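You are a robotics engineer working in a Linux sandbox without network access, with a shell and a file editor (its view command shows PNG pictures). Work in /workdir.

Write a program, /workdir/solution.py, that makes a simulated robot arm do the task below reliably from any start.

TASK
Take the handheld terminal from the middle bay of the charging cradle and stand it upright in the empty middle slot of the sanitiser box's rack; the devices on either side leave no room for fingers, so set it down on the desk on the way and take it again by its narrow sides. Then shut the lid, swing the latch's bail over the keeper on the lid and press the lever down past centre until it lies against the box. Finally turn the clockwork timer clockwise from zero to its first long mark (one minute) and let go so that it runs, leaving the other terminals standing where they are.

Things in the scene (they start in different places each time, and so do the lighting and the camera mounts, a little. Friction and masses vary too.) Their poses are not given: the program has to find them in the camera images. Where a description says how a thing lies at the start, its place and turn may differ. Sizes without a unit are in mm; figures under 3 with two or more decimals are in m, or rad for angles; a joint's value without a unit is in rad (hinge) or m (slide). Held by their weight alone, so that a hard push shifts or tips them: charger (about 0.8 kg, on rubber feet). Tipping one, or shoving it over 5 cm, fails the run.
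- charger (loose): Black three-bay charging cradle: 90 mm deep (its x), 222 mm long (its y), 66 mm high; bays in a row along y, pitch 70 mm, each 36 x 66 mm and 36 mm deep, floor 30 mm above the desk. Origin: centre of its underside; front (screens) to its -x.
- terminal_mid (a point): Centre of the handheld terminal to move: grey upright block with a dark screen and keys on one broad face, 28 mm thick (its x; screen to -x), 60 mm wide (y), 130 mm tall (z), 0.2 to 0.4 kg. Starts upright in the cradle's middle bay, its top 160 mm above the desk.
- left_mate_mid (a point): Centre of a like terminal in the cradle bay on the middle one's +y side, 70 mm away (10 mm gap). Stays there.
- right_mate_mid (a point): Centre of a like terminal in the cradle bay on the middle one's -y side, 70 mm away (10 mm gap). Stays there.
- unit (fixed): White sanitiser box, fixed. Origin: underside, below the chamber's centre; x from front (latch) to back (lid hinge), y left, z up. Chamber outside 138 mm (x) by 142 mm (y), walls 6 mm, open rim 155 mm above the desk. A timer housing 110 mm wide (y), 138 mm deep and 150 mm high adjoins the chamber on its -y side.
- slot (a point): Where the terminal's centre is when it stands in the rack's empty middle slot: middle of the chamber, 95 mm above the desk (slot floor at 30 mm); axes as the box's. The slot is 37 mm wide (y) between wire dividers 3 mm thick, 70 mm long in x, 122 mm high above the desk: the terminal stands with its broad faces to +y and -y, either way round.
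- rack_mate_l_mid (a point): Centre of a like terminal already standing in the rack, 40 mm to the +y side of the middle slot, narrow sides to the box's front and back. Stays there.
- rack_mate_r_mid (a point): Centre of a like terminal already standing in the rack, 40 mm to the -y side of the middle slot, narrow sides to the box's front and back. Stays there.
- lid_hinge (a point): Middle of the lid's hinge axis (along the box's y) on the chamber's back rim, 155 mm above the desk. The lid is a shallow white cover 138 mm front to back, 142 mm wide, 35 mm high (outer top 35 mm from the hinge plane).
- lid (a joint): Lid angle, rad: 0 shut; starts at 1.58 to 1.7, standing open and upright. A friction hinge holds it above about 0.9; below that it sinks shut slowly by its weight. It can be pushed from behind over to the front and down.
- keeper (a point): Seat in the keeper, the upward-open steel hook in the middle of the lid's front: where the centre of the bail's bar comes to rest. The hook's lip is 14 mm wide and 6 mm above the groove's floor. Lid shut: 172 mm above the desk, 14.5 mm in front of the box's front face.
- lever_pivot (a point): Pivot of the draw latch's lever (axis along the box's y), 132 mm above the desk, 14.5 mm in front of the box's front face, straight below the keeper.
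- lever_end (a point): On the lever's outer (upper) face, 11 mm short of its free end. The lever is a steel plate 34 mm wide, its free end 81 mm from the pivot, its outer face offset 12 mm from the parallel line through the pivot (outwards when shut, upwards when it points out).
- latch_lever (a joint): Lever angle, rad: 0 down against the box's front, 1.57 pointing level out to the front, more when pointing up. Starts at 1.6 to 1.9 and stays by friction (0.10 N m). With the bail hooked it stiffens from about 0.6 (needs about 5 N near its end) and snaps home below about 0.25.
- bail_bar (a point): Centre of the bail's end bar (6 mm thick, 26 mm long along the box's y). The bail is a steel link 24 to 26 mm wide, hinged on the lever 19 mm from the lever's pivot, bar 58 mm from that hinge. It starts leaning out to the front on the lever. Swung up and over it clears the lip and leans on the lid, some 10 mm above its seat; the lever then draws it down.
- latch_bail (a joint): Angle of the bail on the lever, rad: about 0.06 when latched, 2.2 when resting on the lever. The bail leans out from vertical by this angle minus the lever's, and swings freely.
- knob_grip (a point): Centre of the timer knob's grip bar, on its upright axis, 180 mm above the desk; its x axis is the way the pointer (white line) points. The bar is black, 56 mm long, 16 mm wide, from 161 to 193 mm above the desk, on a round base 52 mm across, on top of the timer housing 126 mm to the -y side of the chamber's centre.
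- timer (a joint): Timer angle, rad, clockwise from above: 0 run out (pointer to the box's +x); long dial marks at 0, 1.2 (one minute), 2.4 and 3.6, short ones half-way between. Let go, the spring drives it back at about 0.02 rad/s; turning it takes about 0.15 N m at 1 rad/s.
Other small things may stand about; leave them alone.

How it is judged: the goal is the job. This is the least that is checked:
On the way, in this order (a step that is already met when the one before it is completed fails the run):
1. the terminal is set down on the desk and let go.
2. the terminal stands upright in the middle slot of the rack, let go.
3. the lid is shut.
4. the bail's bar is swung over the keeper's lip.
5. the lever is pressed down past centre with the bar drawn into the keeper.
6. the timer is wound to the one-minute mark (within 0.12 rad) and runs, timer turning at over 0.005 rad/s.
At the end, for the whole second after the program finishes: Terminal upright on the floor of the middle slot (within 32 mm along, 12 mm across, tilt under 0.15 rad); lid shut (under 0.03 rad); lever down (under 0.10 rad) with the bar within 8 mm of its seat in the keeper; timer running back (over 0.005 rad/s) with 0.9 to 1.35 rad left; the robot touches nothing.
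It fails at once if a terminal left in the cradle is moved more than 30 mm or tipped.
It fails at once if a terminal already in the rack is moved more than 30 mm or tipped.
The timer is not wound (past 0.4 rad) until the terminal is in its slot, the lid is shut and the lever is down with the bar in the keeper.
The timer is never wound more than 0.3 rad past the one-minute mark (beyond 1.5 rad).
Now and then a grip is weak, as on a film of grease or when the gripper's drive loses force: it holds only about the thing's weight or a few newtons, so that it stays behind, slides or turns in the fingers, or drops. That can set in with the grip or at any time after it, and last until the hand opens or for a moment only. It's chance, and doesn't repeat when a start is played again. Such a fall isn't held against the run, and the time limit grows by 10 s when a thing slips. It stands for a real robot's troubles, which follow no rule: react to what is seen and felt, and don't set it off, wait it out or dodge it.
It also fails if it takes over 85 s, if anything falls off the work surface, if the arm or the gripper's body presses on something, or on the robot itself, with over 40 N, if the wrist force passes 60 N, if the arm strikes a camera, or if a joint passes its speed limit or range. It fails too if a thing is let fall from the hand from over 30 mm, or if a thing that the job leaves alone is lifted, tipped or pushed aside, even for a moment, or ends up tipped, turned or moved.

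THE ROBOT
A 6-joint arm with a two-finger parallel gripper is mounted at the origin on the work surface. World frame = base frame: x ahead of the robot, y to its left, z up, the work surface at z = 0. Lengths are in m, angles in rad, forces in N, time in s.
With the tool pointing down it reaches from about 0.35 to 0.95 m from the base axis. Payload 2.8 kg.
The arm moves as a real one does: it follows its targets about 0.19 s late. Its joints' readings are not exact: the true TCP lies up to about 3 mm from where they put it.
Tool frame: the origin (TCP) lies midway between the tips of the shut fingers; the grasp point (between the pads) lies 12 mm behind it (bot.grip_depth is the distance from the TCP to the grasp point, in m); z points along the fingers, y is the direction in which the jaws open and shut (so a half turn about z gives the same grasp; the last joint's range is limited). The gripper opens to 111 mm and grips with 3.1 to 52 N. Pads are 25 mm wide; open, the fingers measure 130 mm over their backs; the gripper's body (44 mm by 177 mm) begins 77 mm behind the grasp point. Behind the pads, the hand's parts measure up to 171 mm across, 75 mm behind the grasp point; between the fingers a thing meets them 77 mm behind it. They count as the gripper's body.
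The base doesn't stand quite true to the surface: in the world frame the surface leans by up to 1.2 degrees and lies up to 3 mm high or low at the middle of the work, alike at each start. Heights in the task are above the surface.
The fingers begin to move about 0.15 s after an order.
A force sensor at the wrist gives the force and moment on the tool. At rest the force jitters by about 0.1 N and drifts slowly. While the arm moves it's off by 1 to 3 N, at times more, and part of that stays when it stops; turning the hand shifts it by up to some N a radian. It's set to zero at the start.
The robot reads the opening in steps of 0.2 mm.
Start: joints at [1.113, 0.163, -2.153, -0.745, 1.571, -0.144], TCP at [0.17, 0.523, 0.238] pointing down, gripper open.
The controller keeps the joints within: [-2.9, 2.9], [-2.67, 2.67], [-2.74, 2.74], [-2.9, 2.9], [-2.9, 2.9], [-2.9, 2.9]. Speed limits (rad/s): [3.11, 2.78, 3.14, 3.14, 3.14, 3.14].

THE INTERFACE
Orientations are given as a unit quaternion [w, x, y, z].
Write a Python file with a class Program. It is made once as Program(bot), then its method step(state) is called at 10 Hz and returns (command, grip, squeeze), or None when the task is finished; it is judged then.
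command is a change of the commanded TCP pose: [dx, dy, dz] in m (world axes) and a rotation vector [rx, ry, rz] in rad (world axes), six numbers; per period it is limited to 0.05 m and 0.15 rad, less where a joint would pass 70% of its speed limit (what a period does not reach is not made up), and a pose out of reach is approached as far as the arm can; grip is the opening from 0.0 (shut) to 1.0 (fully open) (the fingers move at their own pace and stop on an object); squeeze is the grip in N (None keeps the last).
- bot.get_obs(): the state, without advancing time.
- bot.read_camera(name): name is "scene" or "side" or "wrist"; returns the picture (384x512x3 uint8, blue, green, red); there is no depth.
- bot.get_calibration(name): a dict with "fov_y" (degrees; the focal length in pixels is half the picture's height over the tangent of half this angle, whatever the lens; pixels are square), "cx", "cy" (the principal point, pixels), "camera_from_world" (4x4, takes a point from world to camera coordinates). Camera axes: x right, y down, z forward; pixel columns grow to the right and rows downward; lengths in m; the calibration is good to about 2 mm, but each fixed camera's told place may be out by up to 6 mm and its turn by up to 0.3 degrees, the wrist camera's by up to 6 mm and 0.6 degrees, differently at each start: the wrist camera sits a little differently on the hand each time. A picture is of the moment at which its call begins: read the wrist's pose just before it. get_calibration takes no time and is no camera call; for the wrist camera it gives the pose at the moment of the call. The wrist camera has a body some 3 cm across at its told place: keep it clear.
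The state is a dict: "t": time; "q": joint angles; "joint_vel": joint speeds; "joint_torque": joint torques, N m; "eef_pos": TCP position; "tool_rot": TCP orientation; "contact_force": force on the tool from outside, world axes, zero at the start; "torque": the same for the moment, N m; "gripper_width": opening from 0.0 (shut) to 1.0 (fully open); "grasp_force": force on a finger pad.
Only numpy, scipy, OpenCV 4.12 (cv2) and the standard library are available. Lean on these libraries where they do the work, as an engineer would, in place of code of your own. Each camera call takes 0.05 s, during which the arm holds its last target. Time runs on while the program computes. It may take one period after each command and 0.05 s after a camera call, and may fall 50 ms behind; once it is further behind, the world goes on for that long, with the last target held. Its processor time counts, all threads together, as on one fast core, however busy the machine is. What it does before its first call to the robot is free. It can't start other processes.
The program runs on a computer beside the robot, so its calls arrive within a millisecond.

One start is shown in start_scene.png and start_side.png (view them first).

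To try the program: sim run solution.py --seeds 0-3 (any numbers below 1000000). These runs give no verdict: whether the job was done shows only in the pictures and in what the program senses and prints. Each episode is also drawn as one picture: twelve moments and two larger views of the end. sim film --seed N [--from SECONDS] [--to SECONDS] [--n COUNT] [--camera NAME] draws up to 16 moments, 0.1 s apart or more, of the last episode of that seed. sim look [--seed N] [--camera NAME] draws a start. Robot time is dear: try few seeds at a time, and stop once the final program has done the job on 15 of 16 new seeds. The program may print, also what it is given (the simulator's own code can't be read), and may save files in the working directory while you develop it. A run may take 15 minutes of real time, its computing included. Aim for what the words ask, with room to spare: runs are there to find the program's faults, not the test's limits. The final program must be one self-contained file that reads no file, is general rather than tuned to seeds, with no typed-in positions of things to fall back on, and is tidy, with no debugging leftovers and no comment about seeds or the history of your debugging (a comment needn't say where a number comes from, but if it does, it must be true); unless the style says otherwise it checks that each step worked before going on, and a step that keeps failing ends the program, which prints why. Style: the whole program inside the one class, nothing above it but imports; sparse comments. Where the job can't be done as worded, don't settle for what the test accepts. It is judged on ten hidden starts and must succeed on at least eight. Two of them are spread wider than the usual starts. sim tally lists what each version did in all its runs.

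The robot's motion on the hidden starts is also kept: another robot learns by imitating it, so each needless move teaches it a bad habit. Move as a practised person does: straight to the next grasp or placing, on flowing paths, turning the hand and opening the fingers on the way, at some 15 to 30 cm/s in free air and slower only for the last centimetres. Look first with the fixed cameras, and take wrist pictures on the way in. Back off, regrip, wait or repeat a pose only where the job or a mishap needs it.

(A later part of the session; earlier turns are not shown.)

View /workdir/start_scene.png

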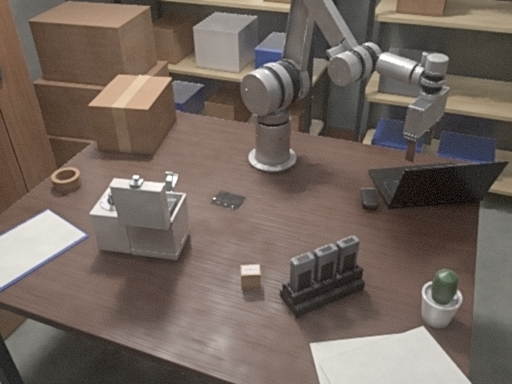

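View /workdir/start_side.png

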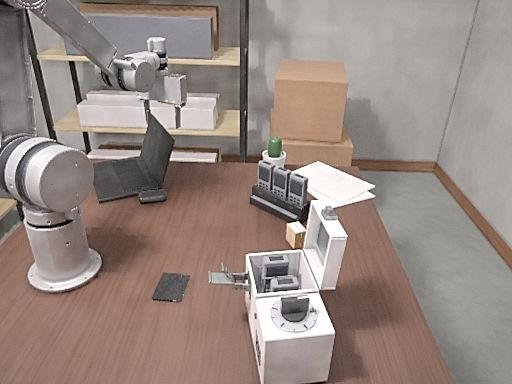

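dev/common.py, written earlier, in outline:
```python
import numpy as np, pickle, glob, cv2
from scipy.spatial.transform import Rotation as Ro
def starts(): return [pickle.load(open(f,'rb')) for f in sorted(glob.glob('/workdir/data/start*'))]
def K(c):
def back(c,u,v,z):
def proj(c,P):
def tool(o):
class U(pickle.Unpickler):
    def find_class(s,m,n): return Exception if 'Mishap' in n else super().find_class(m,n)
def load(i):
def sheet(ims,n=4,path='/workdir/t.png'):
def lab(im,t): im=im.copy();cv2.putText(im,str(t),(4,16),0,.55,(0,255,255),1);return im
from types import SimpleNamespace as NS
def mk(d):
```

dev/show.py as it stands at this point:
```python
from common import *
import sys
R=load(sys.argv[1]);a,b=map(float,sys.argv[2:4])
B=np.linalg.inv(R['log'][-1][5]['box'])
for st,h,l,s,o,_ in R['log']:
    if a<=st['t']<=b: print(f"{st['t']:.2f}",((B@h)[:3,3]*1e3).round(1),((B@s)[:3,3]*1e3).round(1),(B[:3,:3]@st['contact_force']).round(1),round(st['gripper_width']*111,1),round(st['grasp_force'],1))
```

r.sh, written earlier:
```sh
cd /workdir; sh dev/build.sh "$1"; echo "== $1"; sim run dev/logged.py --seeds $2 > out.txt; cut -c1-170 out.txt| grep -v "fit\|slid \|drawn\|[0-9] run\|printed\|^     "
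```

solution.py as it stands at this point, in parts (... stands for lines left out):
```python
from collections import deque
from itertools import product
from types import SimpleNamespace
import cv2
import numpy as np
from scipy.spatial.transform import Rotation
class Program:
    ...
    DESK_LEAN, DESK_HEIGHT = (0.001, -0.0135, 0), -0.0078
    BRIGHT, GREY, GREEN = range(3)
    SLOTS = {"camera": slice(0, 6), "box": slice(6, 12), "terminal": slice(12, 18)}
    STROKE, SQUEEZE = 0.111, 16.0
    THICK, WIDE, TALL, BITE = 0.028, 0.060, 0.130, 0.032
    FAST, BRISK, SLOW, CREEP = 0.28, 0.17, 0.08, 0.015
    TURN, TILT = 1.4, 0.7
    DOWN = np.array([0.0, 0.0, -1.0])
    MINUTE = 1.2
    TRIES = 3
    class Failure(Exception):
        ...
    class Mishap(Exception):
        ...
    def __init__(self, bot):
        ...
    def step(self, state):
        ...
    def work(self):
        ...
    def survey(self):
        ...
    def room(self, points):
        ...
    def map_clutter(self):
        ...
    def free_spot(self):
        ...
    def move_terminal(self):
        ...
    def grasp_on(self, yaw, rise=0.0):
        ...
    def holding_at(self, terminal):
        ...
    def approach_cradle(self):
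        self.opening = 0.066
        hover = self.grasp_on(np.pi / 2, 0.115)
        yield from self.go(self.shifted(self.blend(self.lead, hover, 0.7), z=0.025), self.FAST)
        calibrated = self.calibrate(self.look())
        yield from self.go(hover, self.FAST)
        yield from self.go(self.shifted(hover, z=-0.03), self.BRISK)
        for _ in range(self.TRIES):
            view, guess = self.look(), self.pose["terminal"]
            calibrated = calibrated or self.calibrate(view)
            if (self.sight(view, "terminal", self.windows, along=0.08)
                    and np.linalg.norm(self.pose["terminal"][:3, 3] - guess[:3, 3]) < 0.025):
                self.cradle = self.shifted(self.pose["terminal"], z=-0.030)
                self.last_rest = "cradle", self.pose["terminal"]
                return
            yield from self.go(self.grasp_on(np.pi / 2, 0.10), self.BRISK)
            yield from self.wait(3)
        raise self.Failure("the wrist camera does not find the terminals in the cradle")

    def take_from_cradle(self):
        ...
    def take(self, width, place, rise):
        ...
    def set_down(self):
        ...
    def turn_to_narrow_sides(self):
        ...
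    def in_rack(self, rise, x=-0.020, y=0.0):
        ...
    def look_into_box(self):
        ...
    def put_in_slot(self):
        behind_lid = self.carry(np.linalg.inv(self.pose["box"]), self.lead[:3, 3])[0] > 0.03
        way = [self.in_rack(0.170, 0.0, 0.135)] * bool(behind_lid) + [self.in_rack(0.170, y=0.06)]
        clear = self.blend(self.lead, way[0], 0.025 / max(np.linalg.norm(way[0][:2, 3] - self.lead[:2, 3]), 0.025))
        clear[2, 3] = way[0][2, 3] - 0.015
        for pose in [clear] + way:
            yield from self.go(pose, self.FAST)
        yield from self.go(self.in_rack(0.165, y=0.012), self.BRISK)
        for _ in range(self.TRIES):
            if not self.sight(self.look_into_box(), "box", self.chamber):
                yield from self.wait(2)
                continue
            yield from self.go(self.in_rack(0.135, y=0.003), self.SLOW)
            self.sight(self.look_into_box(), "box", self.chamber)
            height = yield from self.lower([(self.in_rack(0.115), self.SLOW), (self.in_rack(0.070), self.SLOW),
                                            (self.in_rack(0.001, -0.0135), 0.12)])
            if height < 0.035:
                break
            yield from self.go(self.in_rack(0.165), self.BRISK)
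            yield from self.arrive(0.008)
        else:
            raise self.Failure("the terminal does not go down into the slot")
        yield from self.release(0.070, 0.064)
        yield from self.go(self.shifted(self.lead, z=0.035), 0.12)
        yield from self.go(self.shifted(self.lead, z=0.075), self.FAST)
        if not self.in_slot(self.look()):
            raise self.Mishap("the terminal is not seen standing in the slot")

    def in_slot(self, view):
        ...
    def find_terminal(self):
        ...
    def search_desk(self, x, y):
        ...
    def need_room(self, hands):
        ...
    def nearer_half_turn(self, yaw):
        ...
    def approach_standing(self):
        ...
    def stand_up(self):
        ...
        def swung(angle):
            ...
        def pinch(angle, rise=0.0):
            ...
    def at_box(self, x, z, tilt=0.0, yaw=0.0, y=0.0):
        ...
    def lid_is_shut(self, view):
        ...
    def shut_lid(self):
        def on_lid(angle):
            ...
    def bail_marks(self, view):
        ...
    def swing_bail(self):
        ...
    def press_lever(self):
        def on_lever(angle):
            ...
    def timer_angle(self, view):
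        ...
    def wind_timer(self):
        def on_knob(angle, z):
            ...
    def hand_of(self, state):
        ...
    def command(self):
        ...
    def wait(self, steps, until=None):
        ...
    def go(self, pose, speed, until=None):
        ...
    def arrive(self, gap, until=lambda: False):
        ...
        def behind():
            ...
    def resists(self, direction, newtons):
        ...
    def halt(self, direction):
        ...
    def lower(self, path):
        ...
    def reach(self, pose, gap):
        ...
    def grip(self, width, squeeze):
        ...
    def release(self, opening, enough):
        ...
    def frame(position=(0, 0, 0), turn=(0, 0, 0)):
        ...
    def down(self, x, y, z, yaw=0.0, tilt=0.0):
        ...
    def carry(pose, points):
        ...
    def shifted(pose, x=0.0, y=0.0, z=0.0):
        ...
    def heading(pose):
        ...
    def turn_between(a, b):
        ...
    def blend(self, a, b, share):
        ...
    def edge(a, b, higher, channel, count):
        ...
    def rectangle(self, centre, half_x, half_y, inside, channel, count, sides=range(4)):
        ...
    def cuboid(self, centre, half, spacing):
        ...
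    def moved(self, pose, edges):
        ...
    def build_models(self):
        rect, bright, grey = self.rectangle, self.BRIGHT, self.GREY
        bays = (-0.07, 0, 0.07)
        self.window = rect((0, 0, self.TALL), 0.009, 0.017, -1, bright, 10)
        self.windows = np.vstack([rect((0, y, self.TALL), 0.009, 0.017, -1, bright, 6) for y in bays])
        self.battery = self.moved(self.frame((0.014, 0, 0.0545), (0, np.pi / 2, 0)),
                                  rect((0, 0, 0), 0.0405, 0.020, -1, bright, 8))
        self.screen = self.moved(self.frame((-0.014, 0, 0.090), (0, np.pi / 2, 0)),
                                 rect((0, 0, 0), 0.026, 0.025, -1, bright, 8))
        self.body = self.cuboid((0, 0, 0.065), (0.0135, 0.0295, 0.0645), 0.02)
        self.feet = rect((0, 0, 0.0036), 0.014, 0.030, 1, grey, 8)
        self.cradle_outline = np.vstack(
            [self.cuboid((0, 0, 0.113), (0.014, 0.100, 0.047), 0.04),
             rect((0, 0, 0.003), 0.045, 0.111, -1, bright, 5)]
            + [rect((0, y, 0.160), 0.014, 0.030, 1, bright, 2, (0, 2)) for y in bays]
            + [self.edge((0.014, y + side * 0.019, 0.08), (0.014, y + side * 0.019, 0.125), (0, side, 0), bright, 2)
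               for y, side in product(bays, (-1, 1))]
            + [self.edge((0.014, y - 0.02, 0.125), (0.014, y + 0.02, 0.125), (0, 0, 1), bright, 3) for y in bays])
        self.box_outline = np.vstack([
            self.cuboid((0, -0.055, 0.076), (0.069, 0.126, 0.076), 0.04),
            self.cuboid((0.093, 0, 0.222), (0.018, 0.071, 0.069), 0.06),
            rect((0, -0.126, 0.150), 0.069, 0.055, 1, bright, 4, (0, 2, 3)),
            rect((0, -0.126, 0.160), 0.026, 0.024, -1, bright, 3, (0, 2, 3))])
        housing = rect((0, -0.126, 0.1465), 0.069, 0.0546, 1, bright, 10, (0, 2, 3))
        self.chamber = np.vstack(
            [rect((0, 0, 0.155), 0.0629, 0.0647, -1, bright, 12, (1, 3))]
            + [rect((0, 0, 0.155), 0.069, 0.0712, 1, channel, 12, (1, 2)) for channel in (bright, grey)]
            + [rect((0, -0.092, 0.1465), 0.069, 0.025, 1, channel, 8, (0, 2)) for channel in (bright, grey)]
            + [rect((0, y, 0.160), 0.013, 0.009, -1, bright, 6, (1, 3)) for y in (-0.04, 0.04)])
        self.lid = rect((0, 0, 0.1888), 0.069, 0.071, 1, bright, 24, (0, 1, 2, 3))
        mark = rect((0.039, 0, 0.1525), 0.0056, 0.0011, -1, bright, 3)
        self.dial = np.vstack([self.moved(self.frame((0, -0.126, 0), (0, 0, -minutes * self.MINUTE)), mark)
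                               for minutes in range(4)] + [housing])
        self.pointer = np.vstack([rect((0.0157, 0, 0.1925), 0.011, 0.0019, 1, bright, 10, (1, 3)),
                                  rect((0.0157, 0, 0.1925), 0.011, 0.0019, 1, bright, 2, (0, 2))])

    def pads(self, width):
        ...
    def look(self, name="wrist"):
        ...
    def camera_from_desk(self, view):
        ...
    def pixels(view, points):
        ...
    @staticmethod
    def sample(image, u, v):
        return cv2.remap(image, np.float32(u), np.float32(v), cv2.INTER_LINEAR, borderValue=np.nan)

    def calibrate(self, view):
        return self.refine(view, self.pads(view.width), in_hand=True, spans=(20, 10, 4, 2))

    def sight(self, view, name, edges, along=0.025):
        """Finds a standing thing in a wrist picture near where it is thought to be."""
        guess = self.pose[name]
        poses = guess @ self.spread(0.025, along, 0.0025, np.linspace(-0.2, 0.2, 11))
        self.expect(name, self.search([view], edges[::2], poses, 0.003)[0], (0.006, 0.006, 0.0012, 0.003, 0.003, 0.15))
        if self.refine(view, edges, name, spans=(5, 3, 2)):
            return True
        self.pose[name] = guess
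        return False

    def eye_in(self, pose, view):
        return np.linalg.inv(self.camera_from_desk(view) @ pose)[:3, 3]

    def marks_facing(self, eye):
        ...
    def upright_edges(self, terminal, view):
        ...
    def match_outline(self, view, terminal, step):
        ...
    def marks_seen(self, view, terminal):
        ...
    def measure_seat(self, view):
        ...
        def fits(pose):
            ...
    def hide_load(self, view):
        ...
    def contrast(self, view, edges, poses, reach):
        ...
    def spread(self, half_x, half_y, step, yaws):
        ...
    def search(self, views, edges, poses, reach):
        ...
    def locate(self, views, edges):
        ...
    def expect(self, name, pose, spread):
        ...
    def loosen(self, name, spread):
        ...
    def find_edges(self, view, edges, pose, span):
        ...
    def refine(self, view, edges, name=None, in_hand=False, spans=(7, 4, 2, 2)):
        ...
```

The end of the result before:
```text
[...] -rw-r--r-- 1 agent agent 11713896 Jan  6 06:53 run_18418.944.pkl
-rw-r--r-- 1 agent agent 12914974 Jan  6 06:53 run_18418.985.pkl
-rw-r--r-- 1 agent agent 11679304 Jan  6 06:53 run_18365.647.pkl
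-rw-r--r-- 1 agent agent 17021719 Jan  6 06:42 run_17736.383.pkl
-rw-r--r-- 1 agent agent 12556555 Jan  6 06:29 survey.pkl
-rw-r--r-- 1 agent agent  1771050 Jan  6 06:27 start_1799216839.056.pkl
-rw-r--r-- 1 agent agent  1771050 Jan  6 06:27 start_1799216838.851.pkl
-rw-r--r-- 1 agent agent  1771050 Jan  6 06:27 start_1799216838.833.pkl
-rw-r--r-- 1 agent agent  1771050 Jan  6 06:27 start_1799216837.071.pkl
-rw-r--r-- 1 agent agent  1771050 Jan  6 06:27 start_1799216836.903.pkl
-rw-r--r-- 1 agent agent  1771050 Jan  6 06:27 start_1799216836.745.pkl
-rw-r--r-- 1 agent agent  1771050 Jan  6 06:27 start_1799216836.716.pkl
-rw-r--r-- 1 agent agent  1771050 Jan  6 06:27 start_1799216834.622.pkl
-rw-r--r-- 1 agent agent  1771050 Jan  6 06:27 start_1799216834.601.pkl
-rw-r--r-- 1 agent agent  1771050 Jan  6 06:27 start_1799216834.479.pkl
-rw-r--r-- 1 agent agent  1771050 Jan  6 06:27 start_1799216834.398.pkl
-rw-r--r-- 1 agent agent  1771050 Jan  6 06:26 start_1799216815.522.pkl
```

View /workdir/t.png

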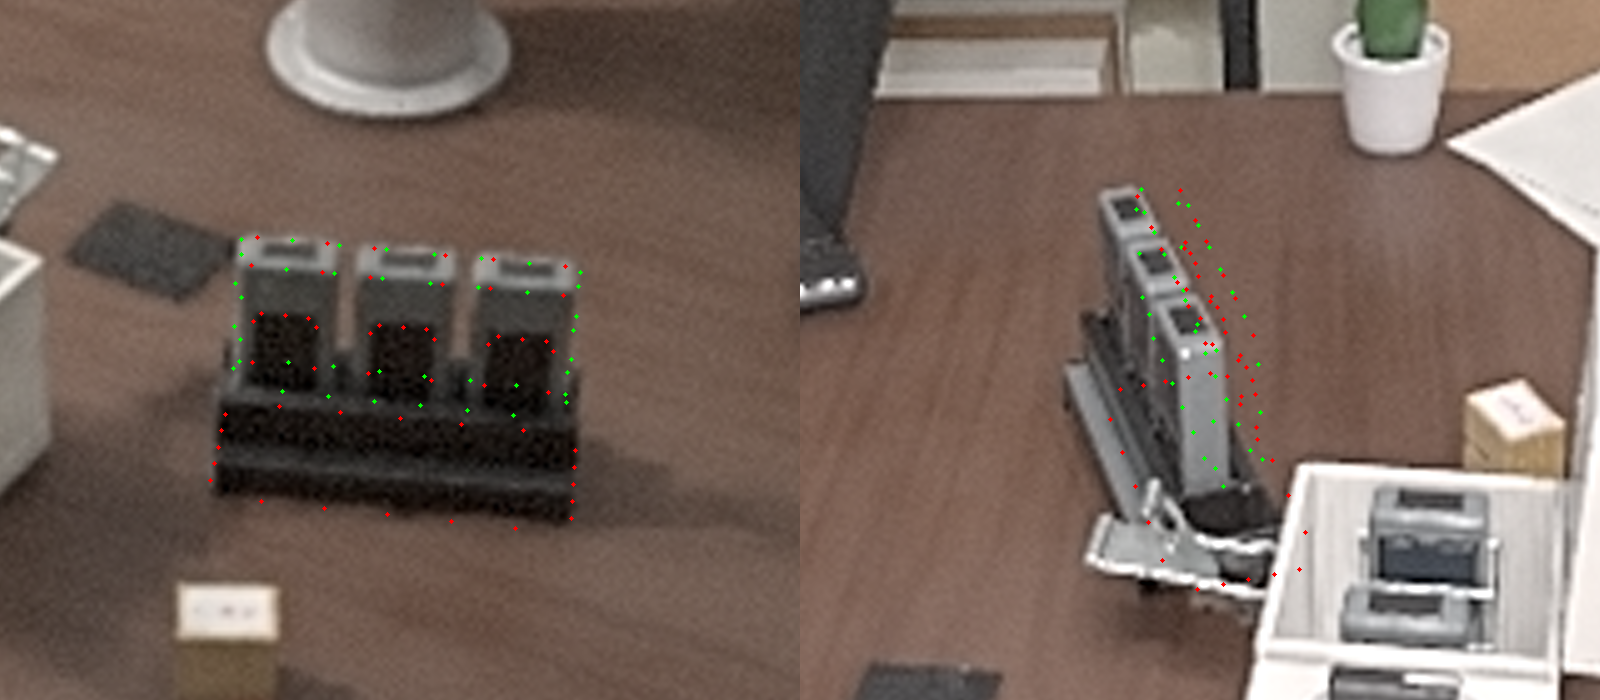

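```bash
cd /workdir/dev && cat > ds.py <<'E'
from common import *
import os
p=prog();out={}
for f in sorted(glob.glob('../data/run_*.pkl'),key=os.path.getmtime):
    R=load(os.path.basename(f)[4:-4]);P=R['pic']
    if len(P)<6 or 'told' not in P[0][2]: continue
    key=tuple(np.round(P[0][2]['told'][:3,3],4))
    box0=P[3][3]['box'];boxN=R['log'][-1][-1]['box']
    e=dict(id=os.path.basename(f)[4:-4],views=[P[0][2],P[1][2]],wrist=P[3],cradle=P[4][3]['terminal'],box=boxN if not np.allclose(box0,boxN) else None,n=len(P))
    if key not in out or (e['box'] is not None): out[key]=e
for e in out.values():
    if e['id']=='3bff37':
        v=mk(e['wrist'][2]);p.pose=dict(e['wrist'][3]);p.expect('terminal',p.frame((.422,.181,.03),(0,0,.3)),(.006,.006,.0012,.003,.003,.15));print(p.refine(v,p.windows,'terminal',spans=(5,3,2)));e['cradle']=p.pose['terminal']
    print(e['id'],e['cradle'][:3,3],p.heading(e['cradle']),None if e['box'] is None else e['box'][:3,3])
pickle.dump(list(out.values()),open('ds.pkl','wb'))
E
python3 ds.py; cat > t14.py <<'E'
from common import *
p=prog();p.pose={}
D=pickle.load(open('ds.pkl','rb'))
def two(views,edges,rough):
    W=[];X=[];S=[];H=[]
    for v in views:
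        pose,s=p.search([v],edges,rough@p.spread(.028,.028,.004,np.linspace(-.12,.12,7)),.006)
        ray=pose[:3,3]+(0,0,.1)-np.linalg.inv(v.told)[:3,3];ray/=np.linalg.norm(ray)
        W.append((np.eye(3)-np.outer(ray,ray))[:2,:2]);X.append(pose[:2,3]);S.append(s);H.append(p.heading(pose))
    return np.linalg.solve(sum(W),sum(w@x for w,x in zip(W,X))),X,S,H
for name,E in (('cradle',p.cradle_outline),('box',p.box_outline)):
  print(name)
  for e in D:
    if e[name] is None: continue
    V=[mk(d) for d in e['views']];T=e[name];r,s=p.locate(V,E);x,X,S,H=two(V,E,r);f=lambda a:np.round((a-T[:2,3])*1e3)
    print(e['id'],'joint',f(r[:2,3]),round(p.heading(r)-p.heading(T),2),'| two',f(x),f(X[0]),f(X[1]),np.round(S,2),np.round(np.array(H)-p.heading(T),2))
E
python3 t14.py
```

```text
17736.383 [0.5895 0.326  0.0311] 0.36008866471639656 [ 0.5864 -0.1681  0.0014]
18365.647 [0.5629 0.3078 0.0301] 0.6931409149136505 [ 0.5822 -0.0979 -0.0008]
18418.985 [0.4603 0.2062 0.0299] -0.08133146394883996 [ 0.5927 -0.1124 -0.0009]
19340.841 [0.5816 0.2108 0.0298] 0.15217443828964522 [ 0.5672 -0.1704 -0.    ]
19314.252 [0.5383 0.2239 0.03  ] 0.49270305730121033 [ 0.5963 -0.1447 -0.0002]
18418.945 [0.6041 0.3396 0.0297] 0.07882833730789839 [ 0.5724 -0.1635 -0.001 ]
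18559.236 [0.6431 0.2859 0.0299] 0.28345159956330135 [ 0.5829 -0.1583 -0.0007]
18582.358 [0.4224 0.363  0.0302] 0.5052483707180273 None
18629.694 [0.5008 0.1818 0.0303] 0.11092760051202126 None
19013.197 [0.5994 0.2466 0.0296] 0.14718040976090674 [ 0.5944 -0.1658 -0.0003]
19187.266 [0.536  0.2007 0.0298] 0.219604049216875 None
19329.875 [0.5808 0.3029 0.0297] -0.15191525906202136 [ 0.5666 -0.1451 -0.0004]
19555.962 [0.5864 0.3932 0.0301] 0.5228504340534954 [ 0.5936 -0.1562 -0.0009]
True
3bff37 [0.4265 0.1794 0.0309] 0.3237016468916433 None
cradle
17736.383 joint [-10.   7.] -0.0 | two [-8.  7.] [-13.   6.] [-6.  9.] [0.47 0.29] [-0.04  0.04]
18365.647 joint [8. 6.] -0.0 | two [-1.  2.] [8. 6.] [ -5. -10.] [0.47 0.33] [0.04 0.04]
18418.985 joint [-4.  2.] 0.02 | two [-1. -2.] [ 3. -3.] [-4.  6.] [0.48 0.29] [0.06 0.02]
19340.841 joint [1. 2.] 0.03 | two [4. 2.] [9. 4.] [ 2. -2.] [0.49 0.31] [0.07 0.03]
19314.252 joint [-3. -4.] 0.02 | two [-2. -3.] [ 0. -2.] [-3. -4.] [0.4  0.26] [0.02 0.06]
18418.945 joint [-0.  8.] 0.01 | two [2. 8.] [4. 9.] [0. 4.] [0.47 0.25] [0.09 0.01]
18559.236 joint [-3. -2.] 0.02 | two [-0. -6.] [5. 0.] [ -4. -27.] [0.4  0.23] [-0.02 -0.02]
18582.358 joint [-7.  8.] -0.03 | two [-5.  7.] [-7.  8.] [-5.  4.] [0.49 0.32] [-0.07  0.01]
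18629.694 joint [ 6. -3.] 0.1 | two [-1. -2.] [9. 2.] [-5. -9.] [0.49 0.31] [0.06 0.02]
19013.197 joint [-3.  6.] -0.03 | two [-4.  6.] [5. 7.] [-8. 10.] [0.51 0.27] [0.05 0.05]
19187.266 joint [ 2. 10.] -0.01 | two [ 1. 11.] [10. 11.] [-4. 17.] [0.49 0.26] [0.03 0.03]
19329.875 joint [-9. -2.] 0.0 | two [-9. -2.] [-13.  -6.] [-7. 10.] [0.41 0.29] [0. 0.]
19555.962 joint [-6.  5.] 0.02 | two [-12.   2.] [-2.  7.] [-17. -16.] [0.45 0.26] [ 0.02 -0.06]
3bff37 joint [14.  6.] -0.02 | two [-3.  2.] [14.  6.] [-10.   3.] [0.57 0.3 ] [0.02 0.02]
box
17736.383 joint [2. 5.] -0.01 | two [ 1. 12.] [-6.  6.] [ 4. 16.] [0.25 0.39] [-0.01 -0.01]
18365.647 joint [-1.  7.] 0.0 | two [-1.  4.] [-1.  7.] [ 0. -1.] [0.26 0.34] [0.08 0.  ]
18418.985 joint [-1.  0.] 0.0 | two [ 6. -0.] [-5. -3.] [11. -1.] [0.29 0.35] [ 0.   -0.08]
19340.841 joint [-1. -1.] 0.03 | two [-1. -1.] [-1. -1.] [-1. -1.] [0.26 0.4 ] [0.07 0.03]
19314.252 joint [-2.  4.] 0.02 | two [-6.  5.] [-14.   2.] [-2.  4.] [0.22 0.44] [0.06 0.02]
18418.945 joint [5. 7.] 0.02 | two [ 5. 16.] [ 1. 12.] [ 7. 19.] [0.28 0.42] [0.02 0.02]
18559.236 joint [ 1. -2.] 0.02 | two [ 1. -0.] [-3. -6.] [1. 6.] [0.27 0.36] [0.06 0.02]
19013.197 joint [1. 6.] -0.02 | two [2. 7.] [ 5. 11.] [1. 2.] [0.27 0.37] [-0.06 -0.02]
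19329.875 joint [7. 5.] -0.01 | two [1. 3.] [-11.  -3.] [7. 5.] [0.21 0.37] [ 0.11 -0.01]
19555.962 joint [-3.  0.] 0.01 | two [-3.  1.] [-3.  4.] [-2. -4.] [0.25 0.42] [0.01 0.01]
```

```bash
cd /workdir/dev && cat > t15.py <<'E'
from common import *
import time
p=prog()
D=pickle.load(open('ds.pkl','rb'))
rect=p.rectangle;bays=(-.07,0,.07)
tops=np.vstack([rect((0,y,.129),.0135,.0295,1,0,3) for y in bays])
ends=np.vstack([rect((0,y,.130),.009,.017,-1,0,3,(1,3)) for y in bays])
M={'cur':(p.windows[::2],.003),'cur2':(p.windows[::2],.002),'tops':(np.vstack([p.windows[::2],tops]),.003),'tops2':(np.vstack([p.windows[::2],tops]),.002),'ends':(np.vstack([p.windows[::2],tops,ends]),.0025)}
for e in D:
    v=mk(e['wrist'][2]);p.pose=dict(e['wrist'][3]);T=e['cradle'];g=p.pose['terminal']
    poses=g@p.spread(.03,.08,.0025,np.linspace(-.2,.2,11));ok=np.linalg.norm(poses[:,:2,3]-T[:2,3],axis=1)<.008
    o=''
    for k,(E,r) in M.items():
        s=p.contrast(v,E,poses,r);o+=f' {k} {s[ok].max():.2f}/{s[~ok].max():.2f}'
    print(e['id'],o)
E
python3 t15.py
```

```text
17736.383  cur 0.75/0.50 cur2 0.76/0.52 tops 0.77/0.53 tops2 0.76/0.52 ends 0.77/0.53
18365.647  cur 0.74/0.50 cur2 0.74/0.51 tops 0.76/0.53 tops2 0.74/0.51 ends 0.76/0.53
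18418.985  cur 0.75/0.51 cur2 0.75/0.51 tops 0.73/0.54 tops2 0.72/0.53 ends 0.74/0.54
19340.841  cur 0.67/0.50 cur2 0.67/0.52 tops 0.70/0.53 tops2 0.66/0.50 ends 0.71/0.52
19314.252  cur 0.67/0.45 cur2 0.65/0.46 tops 0.59/0.49 tops2 0.56/0.46 ends 0.62/0.48
18418.945  cur 0.76/0.52 cur2 0.76/0.52 tops 0.78/0.52 tops2 0.76/0.51 ends 0.78/0.52
18559.236  cur 0.73/0.48 cur2 0.73/0.49 tops 0.73/0.50 tops2 0.71/0.49 ends 0.74/0.50
18582.358  cur 0.62/0.42 cur2 0.71/0.46 tops 0.72/0.47 tops2 0.76/0.53 ends 0.75/0.48
18629.694  cur 0.76/0.51 cur2 0.73/0.51 tops 0.80/0.54 tops2 0.77/0.52 ends 0.79/0.52
19013.197  cur 0.75/0.50 cur2 0.76/0.52 tops 0.77/0.54 tops2 0.76/0.53 ends 0.77/0.53
19187.266  cur 0.74/0.52 cur2 0.75/0.54 tops 0.73/0.50 tops2 0.72/0.51 ends 0.74/0.51
19329.875  cur 0.67/0.46 cur2 0.66/0.46 tops 0.70/0.49 tops2 0.67/0.48 ends 0.70/0.49
19555.962  cur 0.47/0.40 cur2 0.44/0.40 tops 0.56/0.42 tops2 0.53/0.43 ends 0.56/0.43
3bff37  cur 0.39/0.46 cur2 0.45/0.47 tops 0.55/0.47 tops2 0.56/0.50 ends 0.57/0.48
```

```bash
cd /workdir && python3 - <<'E'
s=open('solution.py').read()
def rep(a,b):
    global s
    assert s.count(a)==1,a
    s=s.replace(a,b)
rep('''            if (self.sight(view, "terminal", self.windows, along=0.08)
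                    and np.linalg.norm(self.pose["terminal"][:3, 3] - guess[:3, 3]) < 0.025):
''','''            if (self.sight(view, "terminal", self.windows, self.tops, along=0.08)
                    and np.linalg.norm(self.pose["terminal"][:3, 3] - guess[:3, 3]) < 0.035):
''')
rep('''            yield from self.go(self.grasp_on(np.pi / 2, 0.10), self.BRISK)
            yield from self.wait(3)
''','''            self.pose["terminal"] = guess
            yield from self.go(self.grasp_on(np.pi / 2, 0.10), self.BRISK)
            yield from self.wait(3)
''')
rep('''    def sight(self, view, name, edges, along=0.025):
        """Finds a standing thing in a wrist picture near where it is thought to be."""
        guess = self.pose[name]
        poses = guess @ self.spread(0.025, along, 0.0025, np.linspace(-0.2, 0.2, 11))
        self.expect(name, self.search([view], edges[::2], poses, 0.003)[0], (0.006, 0.006, 0.0012, 0.003, 0.003, 0.15))
        if self.refine(view, edges, name, spans=(5, 3, 2)):
            return True
        self.pose[name] = guess
''','''    def sight(self, view, name, edges, outline=np.empty((0, 10)), along=0.025):
        """Finds a standing thing in a wrist picture near where it is thought to be; `outline` only aids the search."""
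        guess = self.pose[name]
        poses = guess @ self.spread(0.03, along, 0.0025, np.linspace(-0.2, 0.2, 11))
        scores = self.contrast(view, np.vstack([edges[::2], outline]), poses, 0.003)
        for _ in range(self.TRIES):
            best = poses[scores.argmax()]
            self.expect(name, best, (0.006, 0.006, 0.0012, 0.003, 0.003, 0.15))
            if self.refine(view, edges, name, spans=(5, 3, 2)):
                return True
            scores[np.linalg.norm(poses[:, :2, 3] - best[:2, 3], axis=1) < 0.006] = -1
        self.pose[name] = guess
''')
rep('''        self.battery = ''','''        self.tops = np.vstack([rect((0, y, 0.129), 0.0135, 0.0295, 1, bright, 3) for y in bays])
        self.battery = ''')
open('solution.py','w').write(s)
E
sh dev/r.sh None 12; cat out.txt
```

```text
== None
seed 12: ran (33.89 s, 0.24 s of it while the program computed)
  peaks (forces smoothed over 0.04 s; joint_speed as a share of its limit): {'wrist_N': 23.17, 'joint_speed': 0.63}
    id a8761f
    0.0 survey [ 0.5691 -0.0933] -0.12 0.3236 [0.4404 0.1856] 0.3 0.3304
    14.0 slot -0.0015
    14.9 in slot -0.0105 -0.0013 0.159
    18.2 lid 0.08 0.3079 [-0.0005 -0.004   0.    ]
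    19.3 lid -0.01 0.2954 [ 0.0007 -0.0021  0.    ]
    21.6 bail 15.3029 0.8499
    24.0 lever 0.0008
    28.8 timer 1.22 0.834
    28.8 DONE
    29.9 timer 1.19 0.8282
seed 12: ran (33.89 s, 0.24 s of it while the program computed)
  peaks (forces smoothed over 0.04 s; joint_speed as a share of its limit): {'wrist_N': 23.17, 'joint_speed': 0.63}
  printed:
    id a8761f
    0.0 survey [ 0.5691 -0.0933] -0.12 0.3236 [0.4404 0.1856] 0.3 0.3304
    1.4   fit None 40 0.525  
    2.2   fit terminal 72 0.6667 [426.6147 178.488   30.3705] 0.3234
    2.5   fit terminal 40 1.0 [426.55   178.5306  30.3751] 0.3239
    4.5   fit terminal 48 0.8333 [ 0.6709  0.0486 97.5216] 1.5708
    4.5 slid  -0.0017
    5.9   fit terminal 48 0.7917 [ 0.3941  0.0393 97.4587] 1.5708
    5.9 slid  -0.0017
    7.3   fit terminal 40 0.95 [557.867  255.5218   0.4915] -0.685
    8.5   fit terminal 80 0.9125 [557.4581 254.8592   0.4293] -0.6856
    9.5   fit terminal 80 0.8 [ 2.667   0.1353 97.5411] 0.0
    9.5 slid  -0.001
    11.3   fit terminal 80 0.725 [ 4.5682  0.1852 98.0348] 0.0
    11.3 slid  -0.0005
    11.3   fit box 128 0.9038 [573.1817 -99.5009   0.0167] -0.1308
    11.8   fit terminal 80 0.75 [ 2.7747  0.1735 98.4153] 0.0
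    11.8 slid  -0.0001
    11.8   fit box 128 0.6613 [573.0132 -96.0709  -0.0316] -0.126
    14.0 slot -0.0015
    14.9   fit terminal 40 0.875 [562.5069 -96.2625  29.0029] -1.7029
    14.9 in slot -0.0105 -0.0013 0.159
    18.2 lid 0.08 0.3079 [-0.0005 -0.004   0.    ]
    19.3 lid -0.01 0.2954 [ 0.0007 -0.0021  0.    ]
    19.3   fit box 96 0.7174 [573.7247 -98.5261  -0.3517] -0.1307
    21.6 bail 15.3029 0.8499
    24.0 lever 0.0008
    25.3   fit box 78 0.9487 [573.6648 -98.4141  -0.3802] -0.132
    28.8 timer 1.22 0.834
    28.8 DONE
    29.9 timer 1.19 0.8282
seed 12 drawn, picture: /workdir/pics/film_40_12.png
1 run
```

```bash
cd /workdir/dev && cat > ov.py <<'E'
from common import *
import sys
R=load(sys.argv[1]);p=prog();P=R['pic'];ims=[]
for a in sys.argv[2:]:
    tt,m=a.split(':');i=int(np.argmin([abs(x[0]-float(tt)) for x in P]));t,n,d,_=P[i];v=mk(d)
    p.pose=dict([l for l in R['log'] if l[0]['t']>=t][0][-1])
    im=cv2.resize(v.picture,None,fx=2,fy=2,interpolation=cv2.INTER_CUBIC)
    E,T=(p.pads(v.width),v.hand) if m=='pads' else (getattr(p,m),p.pose['box'])
    for q in p.pixels(v,p.carry(p.camera_from_desk(v)@T,E[:,:3])): cv2.circle(im,tuple(np.int32(q*2+1)),1,(0,0,255),-1)
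    ims.append(lab(im,t));print(t,v.width,p.pose['camera'][:3,3],Ro.from_matrix(p.pose['camera'][:3,:3]).as_rotvec())
sheet(ims,2)
E
python3 ov.py a8761f 1.4:pads 2.5:pads 11.3:chamber 11.8:chamber; python3 show.py a8761f 11 14.3
```

View /workdir/t.png

```text
1.4417 0.06610282083633742 [0.0007 0.0001 0.0011] [-0.0001  0.0008  0.0004]
2.5417 0.06610282083633742 [0.0006 0.0003 0.0026] [ 0.0015  0.0003 -0.0005]
11.3417 0.06013366979091564 [-0.0001  0.0008  0.0041] [ 0.0009  0.0032 -0.0015]
11.7917 0.06013366979091564 [-0.0002  0.0008  0.004 ] [ 0.0011  0.0039 -0.0015]
11.04 [-36.4 144.3 297. ] [-30.   70.  296.9] [ 0.8  0.1 -2.6] 60.1 16.0
11.14 [-33.3 118.7 298.3] [-28.9  50.8 296.2] [ 1.8 -0.1 -2.5] 60.1 16.0
11.24 [-30.9  94.4 299. ] [-28.7  34.8 294.6] [-0.5  0.  -3. ] 60.1 16.0
11.34 [-28.8  72.7 299.4] [-28.2  23.1 291. ] [-0.7  0.8 -4.6] 60.1 16.0
11.49 [-27.6  47.7 298.3] [-27.3  15.7 285.5] [-1.5 -0.7 -3.1] 60.1 16.0
11.59 [-27.5  35.5 297.4] [-26.   12.5 278.1] [-0.5 -0.1 -1.3] 60.1 16.0
11.69 [-26.8  24.9 295. ] [-24.7   9.4 270.8] [-0.9  0.6 -2.7] 60.1 16.0
11.79 [-26.1  17.7 287.5] [-24.    7.2 263.7] [-0.9  0.1 -3.5] 60.1 16.0
11.94 [-25.3  11.9 274.1] [-23.7   5.8 256.8] [-0.4  0.5 -3.1] 60.1 16.0
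12.04 [-24.3   9.6 268.5] [-23.9   5.3 250.3] [-0.1 -0.4 -3.4] 60.1 16.0
12.14 [-23.7   7.7 262.7] [-24.1   5.  243.4] [ 0.1  0.2 -2.2] 60.1 16.0
12.24 [-23.7   6.5 256.1] [-24.2   4.8 236.2] [-0.8 -0.2 -3.1] 60.1 16.0
12.34 [-23.8   5.9 249.2] [-24.2   4.8 228.7] [ 0.2  0.2 -3.7] 60.1 16.0
12.44 [-23.8   5.5 242.2] [-24.2   4.8 221.2] [-0.5  0.2 -3.3] 60.1 16.0
12.54 [-23.8   5.4 235. ] [-24.2   4.8 213.7] [ 0.3  0.7 -2.4] 60.1 16.0
12.64 [-23.9   5.3 227.5] [-24.2   4.8 206.2] [-0.2  0.4 -3.1] 60.1 16.0
12.74 [-23.9   5.2 219.9] [-23.8   4.8 197.5] [-0.9  0.9 -2.7] 60.1 16.0
12.84 [-23.9   5.2 212.4] [-23.1   4.8 187.5] [-1.  -0.1 -1.8] 60.1 16.0
12.94 [-23.6   5.1 204.6] [-22.    4.8 176.4] [-0.9  0.4 -3.2] 60.1 16.0
13.04 [-23.    5.  195.7] [-20.9   4.9 165.2] [ 0.6  0.1 -2.5] 60.1 16.0
13.14 [-22.1   4.8 185.6] [-19.9   4.9 154. ] [-1.2  0.7 -3.2] 60.1 16.0
13.24 [-21.3   4.5 174.6] [-18.8   4.9 142.9] [ 1.2 -0.9 -2.7] 60.1 16.0
13.34 [-20.3   4.3 163.3] [-18.1   4.9 134.9] [ 0.7  1.1 -3.5] 60.1 16.0
13.44 [-19.4   4.1 152.1] [-17.7   4.9 130.2] [ 0.2  0.1 -3.5] 60.1 16.0
13.54 [-18.9   4.  141.8] [-17.7   4.9 128.7] [-0.6 -1.2 -3.1] 60.1 16.0
13.64 [-18.5   3.9 134.3] [-17.7   4.9 127.2] [-0.5 -0.  -4.2] 60.1 16.0
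13.74 [-18.1   3.8 130.6] [-17.7   4.9 125.7] [-0.  -0.7 -2.9] 60.1 16.0
13.84 [-17.5   3.6 129.5] [-17.7   4.9 124.2] [-0.2  0.3 -2.5] 60.1 16.0
13.94 [-17.2   3.6 128.6] [-17.7   4.9 122.7] [-0.3  0.6 -1.6] 60.1 16.0
14.04 [-16.1   3.4 128.2] [-17.7   4.9 128.2] [-2.2  1.4 11.9] 59.9 16.0
14.14 [-15.4   3.3 127.7] [-17.7   4.9 128.2] [-1.4  1.8 18.2] 60.1 16.1
14.24 [-15.5   3.3 127.5] [-17.7   4.9 128.2] [ 1.6 -0.1  1. ] 62.8 0.3
```

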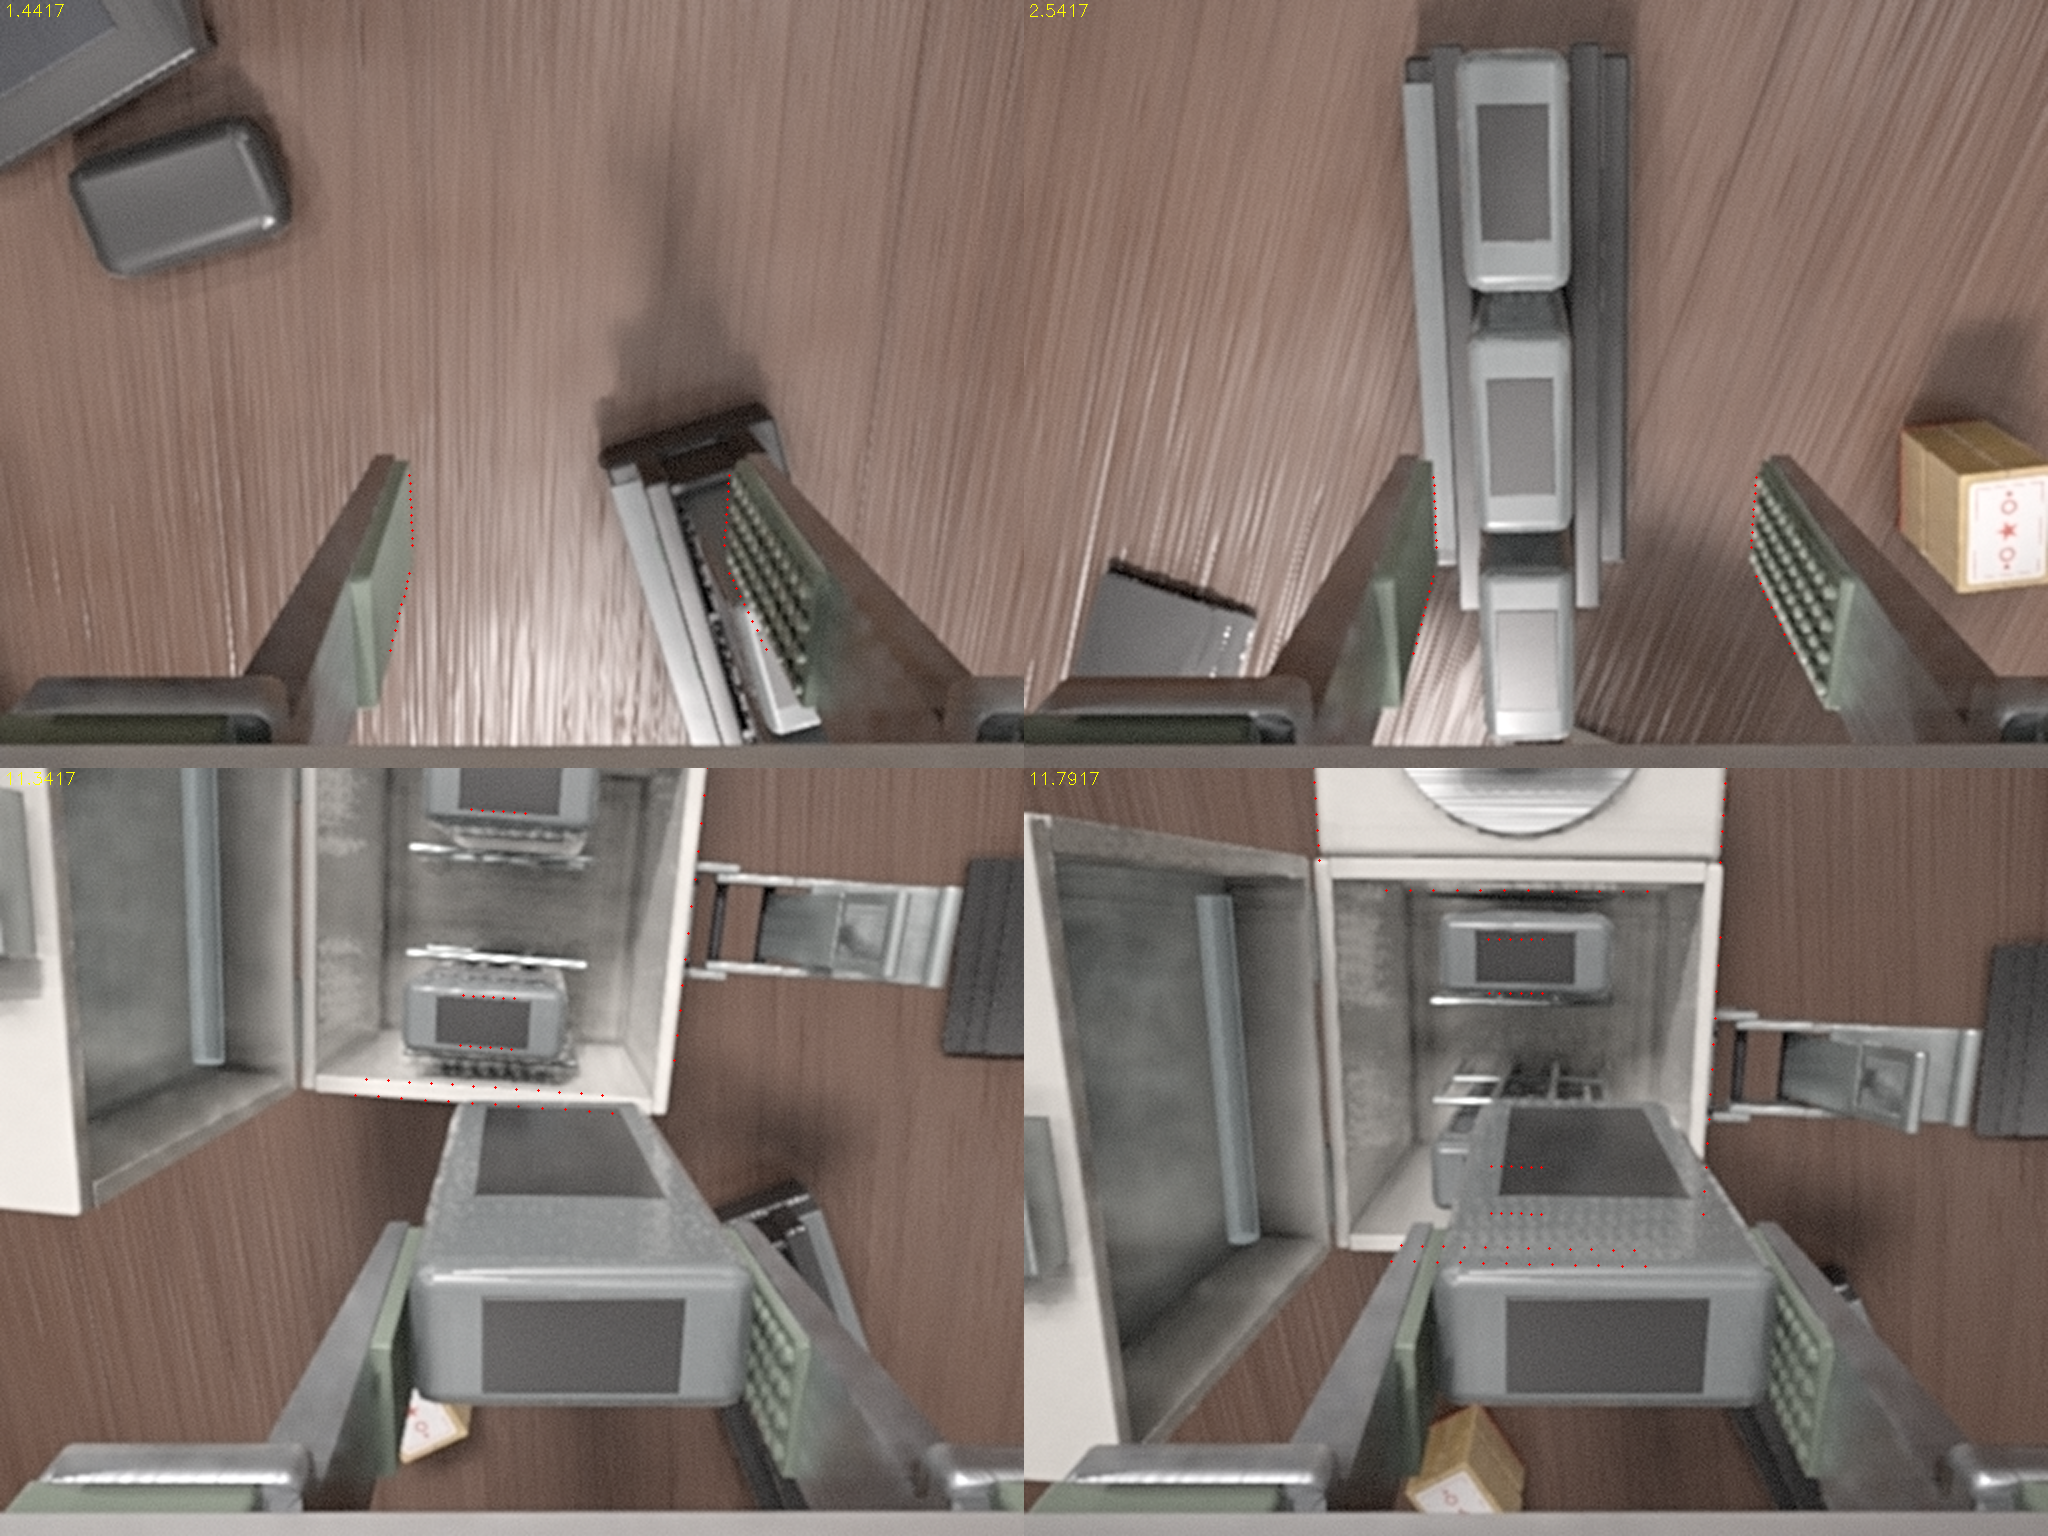

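```bash
cd /workdir/dev && cat > t16.py <<'E'
from common import *
import os
p=prog()
for f in sorted(glob.glob('../data/run_*.pkl'),key=os.path.getmtime):
    R=load(os.path.basename(f)[4:-4]);P=R['pic']
    if len(P)<6 or 'told' not in P[0][2]: continue
    B=R['log'][-1][-1]['box'];box0=P[3][3]['box']
    if np.allclose(B,box0):continue
    S=[x for x in P if x[1]=='wrist' and abs(x[2]['width']-.06)<.002 and np.linalg.norm(x[2]['hand'][:2,3]-B[:2,3])<.11 and x[2]['hand'][2,3]>.25]
    if len(S)<2: continue
    done=any(n[1][0]=='lever' for n in R['note'])
    def view(x):
        v=mk(x[2]);b=p.pose['box'];p.pose=dict(x[3]);p.pose['box']=b;p.hide_load(v);return v
    e=lambda:np.round((np.linalg.inv(B)@p.pose['box'])[:2,3]*1e3,1)
    p.pose=dict(S[0][3]);p.covariance=np.eye(18)*1e-7
    o=[p.sight(view(S[0]),'box',p.chamber),e()];v=view(S[1]);po,co=dict(p.pose),p.covariance.copy()
    o+=['sight',p.sight(v,'box',p.chamber),e()];p.pose,p.covariance=dict(po),co.copy()
    p.loosen('box',(.001,.001,0,0,0,.003));o+=['refine',p.refine(v,p.chamber,'box',spans=(4,2,2)),e()]
    print(f[12:-4],done,*o)
E
python3 t16.py
```

```text
17736.383 False True [-0.  -0.4] sight True [ 0.1 -0.2] refine True [ 0.1 -0.3]
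18365.647 True True [ 0.3 -1. ] sight True [-0.2 -0.7] refine True [ 0.1 -0.8]
18418.985 True True [-0.8 -0.9] sight True [-0.4 -0.5] refine True [-0.6 -0.7]
18418.944 True True [-8.2  0.1] sight True [-8.1  0.4] refine True [-8.1  0.3]
18419.064 True True [ 0.1 -1.4] sight True [-0.3 -1.1] refine True [-0.1 -1.2]
18418.945 True True [ 0.5 -1.5] sight True [ 0.8 -0.3] refine True [ 0.7 -0.7]
18559.236 True True [ 0.7 -1. ] sight True [-0.2 -0.4] refine True [ 0.3 -0.7]
19013.197 False True [ 0.  -0.2] sight True [0.1 0.3] refine True [0.2 0.2]
19314.252 False True [ 0.4 -0.2] sight True [-0.3  0.3] refine True [-0.   0.1]
19329.875 False True [-0.2 -1.9] sight True [0.1 1.8] refine True [0.2 0.6]
19340.841 False True [-0.1  0.1] sight True [-0.1  0.2] refine True [-0.   0.1]
19555.962 True True [ 0.2 -1.9] sight True [ 0.1 -1.5] refine True [ 0.3 -1.6]
a8761f True True [-0.3 -1.3] sight True [-0.8  2.3] refine True [-0.5 -1.2]
```

```bash
cd /workdir && python3 - <<'E'
s=open('solution.py').read()
a='''            self.sight(self.look_into_box(), "box", self.chamber)
            height'''
b='''            self.loosen("box", (0.001, 0.001, 0, 0, 0, 0.003))
            self.refine(self.look_into_box(), self.chamber, "box", spans=(4, 2, 2))
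            height'''
assert s.count(a)==1
open('solution.py','w').write(s.replace(a,b))
E
sh dev/r.sh None 15-18; awk '/fit/ {if ($5<0.75) print}' out.txt
```

```text
== None
seed 15: ran (33.73 s, 0.28 s of it while the program computed)
  peaks (forces smoothed over 0.04 s; joint_speed as a share of its limit): {'wrist_N': 16.25, 'joint_speed': 0.59}
    id 4fc915
    0.0 survey [ 0.5868 -0.1073] -0.15 0.3735 [0.46  0.232] 0.06 0.4011
    13.9 slot 0.0001
    14.8 in slot -0.0124 -0.0005 0.1617
    18.0 lid 0.16 0.2837 [-0.0076 -0.0026  0.    ]
    19.2 lid -0.01 0.2815 [ 0.0012  0.0008 -0.    ]
    21.5 bail 25.864 0.6437
    23.8 lever 0.0008
    28.7 timer 1.205 0.7965
    28.7 DONE
    29.7 timer 1.175 0.792
seed 16: ran (34.63 s, 0.28 s of it while the program computed)
  peaks (forces smoothed over 0.04 s; joint_speed as a share of its limit): {'wrist_N': 32.26, 'joint_speed': 0.57}
    id 604efc
    0.0 survey [ 0.588 -0.152] -0.09 0.3318 [0.5967 0.1724] 0.81 0.3222
    14.6 slot -0.0009
    15.5 in slot -0.0102 -0.0005 0.1592
    18.7 lid 0.15 0.31 [-0.0013 -0.0039  0.    ]
    19.9 lid -0.01 0.3206 [ 0.0011  0.0009 -0.    ]
    22.2 bail 15.4311 0.9145
    24.7 lever 0.0001
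    29.6 timer 1.205 0.8001
    29.6 DONE
    30.6 timer 1.19 0.7978
seed 17: ran (32.18 s, 0.28 s of it while the program computed)
  peaks (forces smoothed over 0.04 s; joint_speed as a share of its limit): {'wrist_N': 24.72, 'joint_speed': 0.53}
    id c7e43c
    0.0 survey [ 0.5926 -0.176 ] -0.06 0.3036 [0.4293 0.3189] 0.72 0.3079
    13.7 slot 0.0006
    14.6 in slot -0.0124 -0.0014 0.1587
    17.8 lid -0.01 0.3275 [ 0.001  -0.0001  0.    ]
    19.7 bail 21.2697 1.0436
    22.3 lever -0.0002
    27.1 timer 1.22 0.8191
    27.1 DONE
    28.2 timer 1.19 0.814
seed 18: ran (33.07 s, 0.28 s of it while the program computed)
  peaks (forces smoothed over 0.04 s; joint_speed as a share of its limit): {'wrist_N': 28.91, 'joint_speed': 0.61}
    id 2355db
    0.0 survey [ 0.5812 -0.1087] -0.18 0.332 [0.6381 0.2627] 0.45 0.2844
    14.3 slot -0.0014
    15.2 in slot -0.0125 -0.0017 0.159
    18.4 lid -0.02 0.3319 [-0.002   0.0004 -0.    ]
    20.3 bail 20.9853 1.0643
    23.2 lever -0.0018
    28.0 timer 1.19 0.8189
    28.0 DONE
    29.1 timer 1.205 0.8184
    2.2   fit terminal 72 0.5 [456.4414 221.9197  29.8621] 0.0589
    11.4   fit box 128 0.6445 [ 588.1564 -112.3083   -0.0251] -0.1912
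    25.1   fit box 78 0.4744 [ 590.2482 -112.9177   -0.015 ] -0.1869
    1.8   fit None 40 0.7  
    12.0   fit terminal 80 0.7 [ 3.3963  0.1216 96.7356] 0.0
    12.4   fit terminal 80 0.725 [ 3.3395  0.1388 96.4347] 0.0001
    1.3   fit None 40 0.625  
    11.1   fit terminal 80 0.725 [ 0.9417 -0.0453 96.974 ] 0.0001
```

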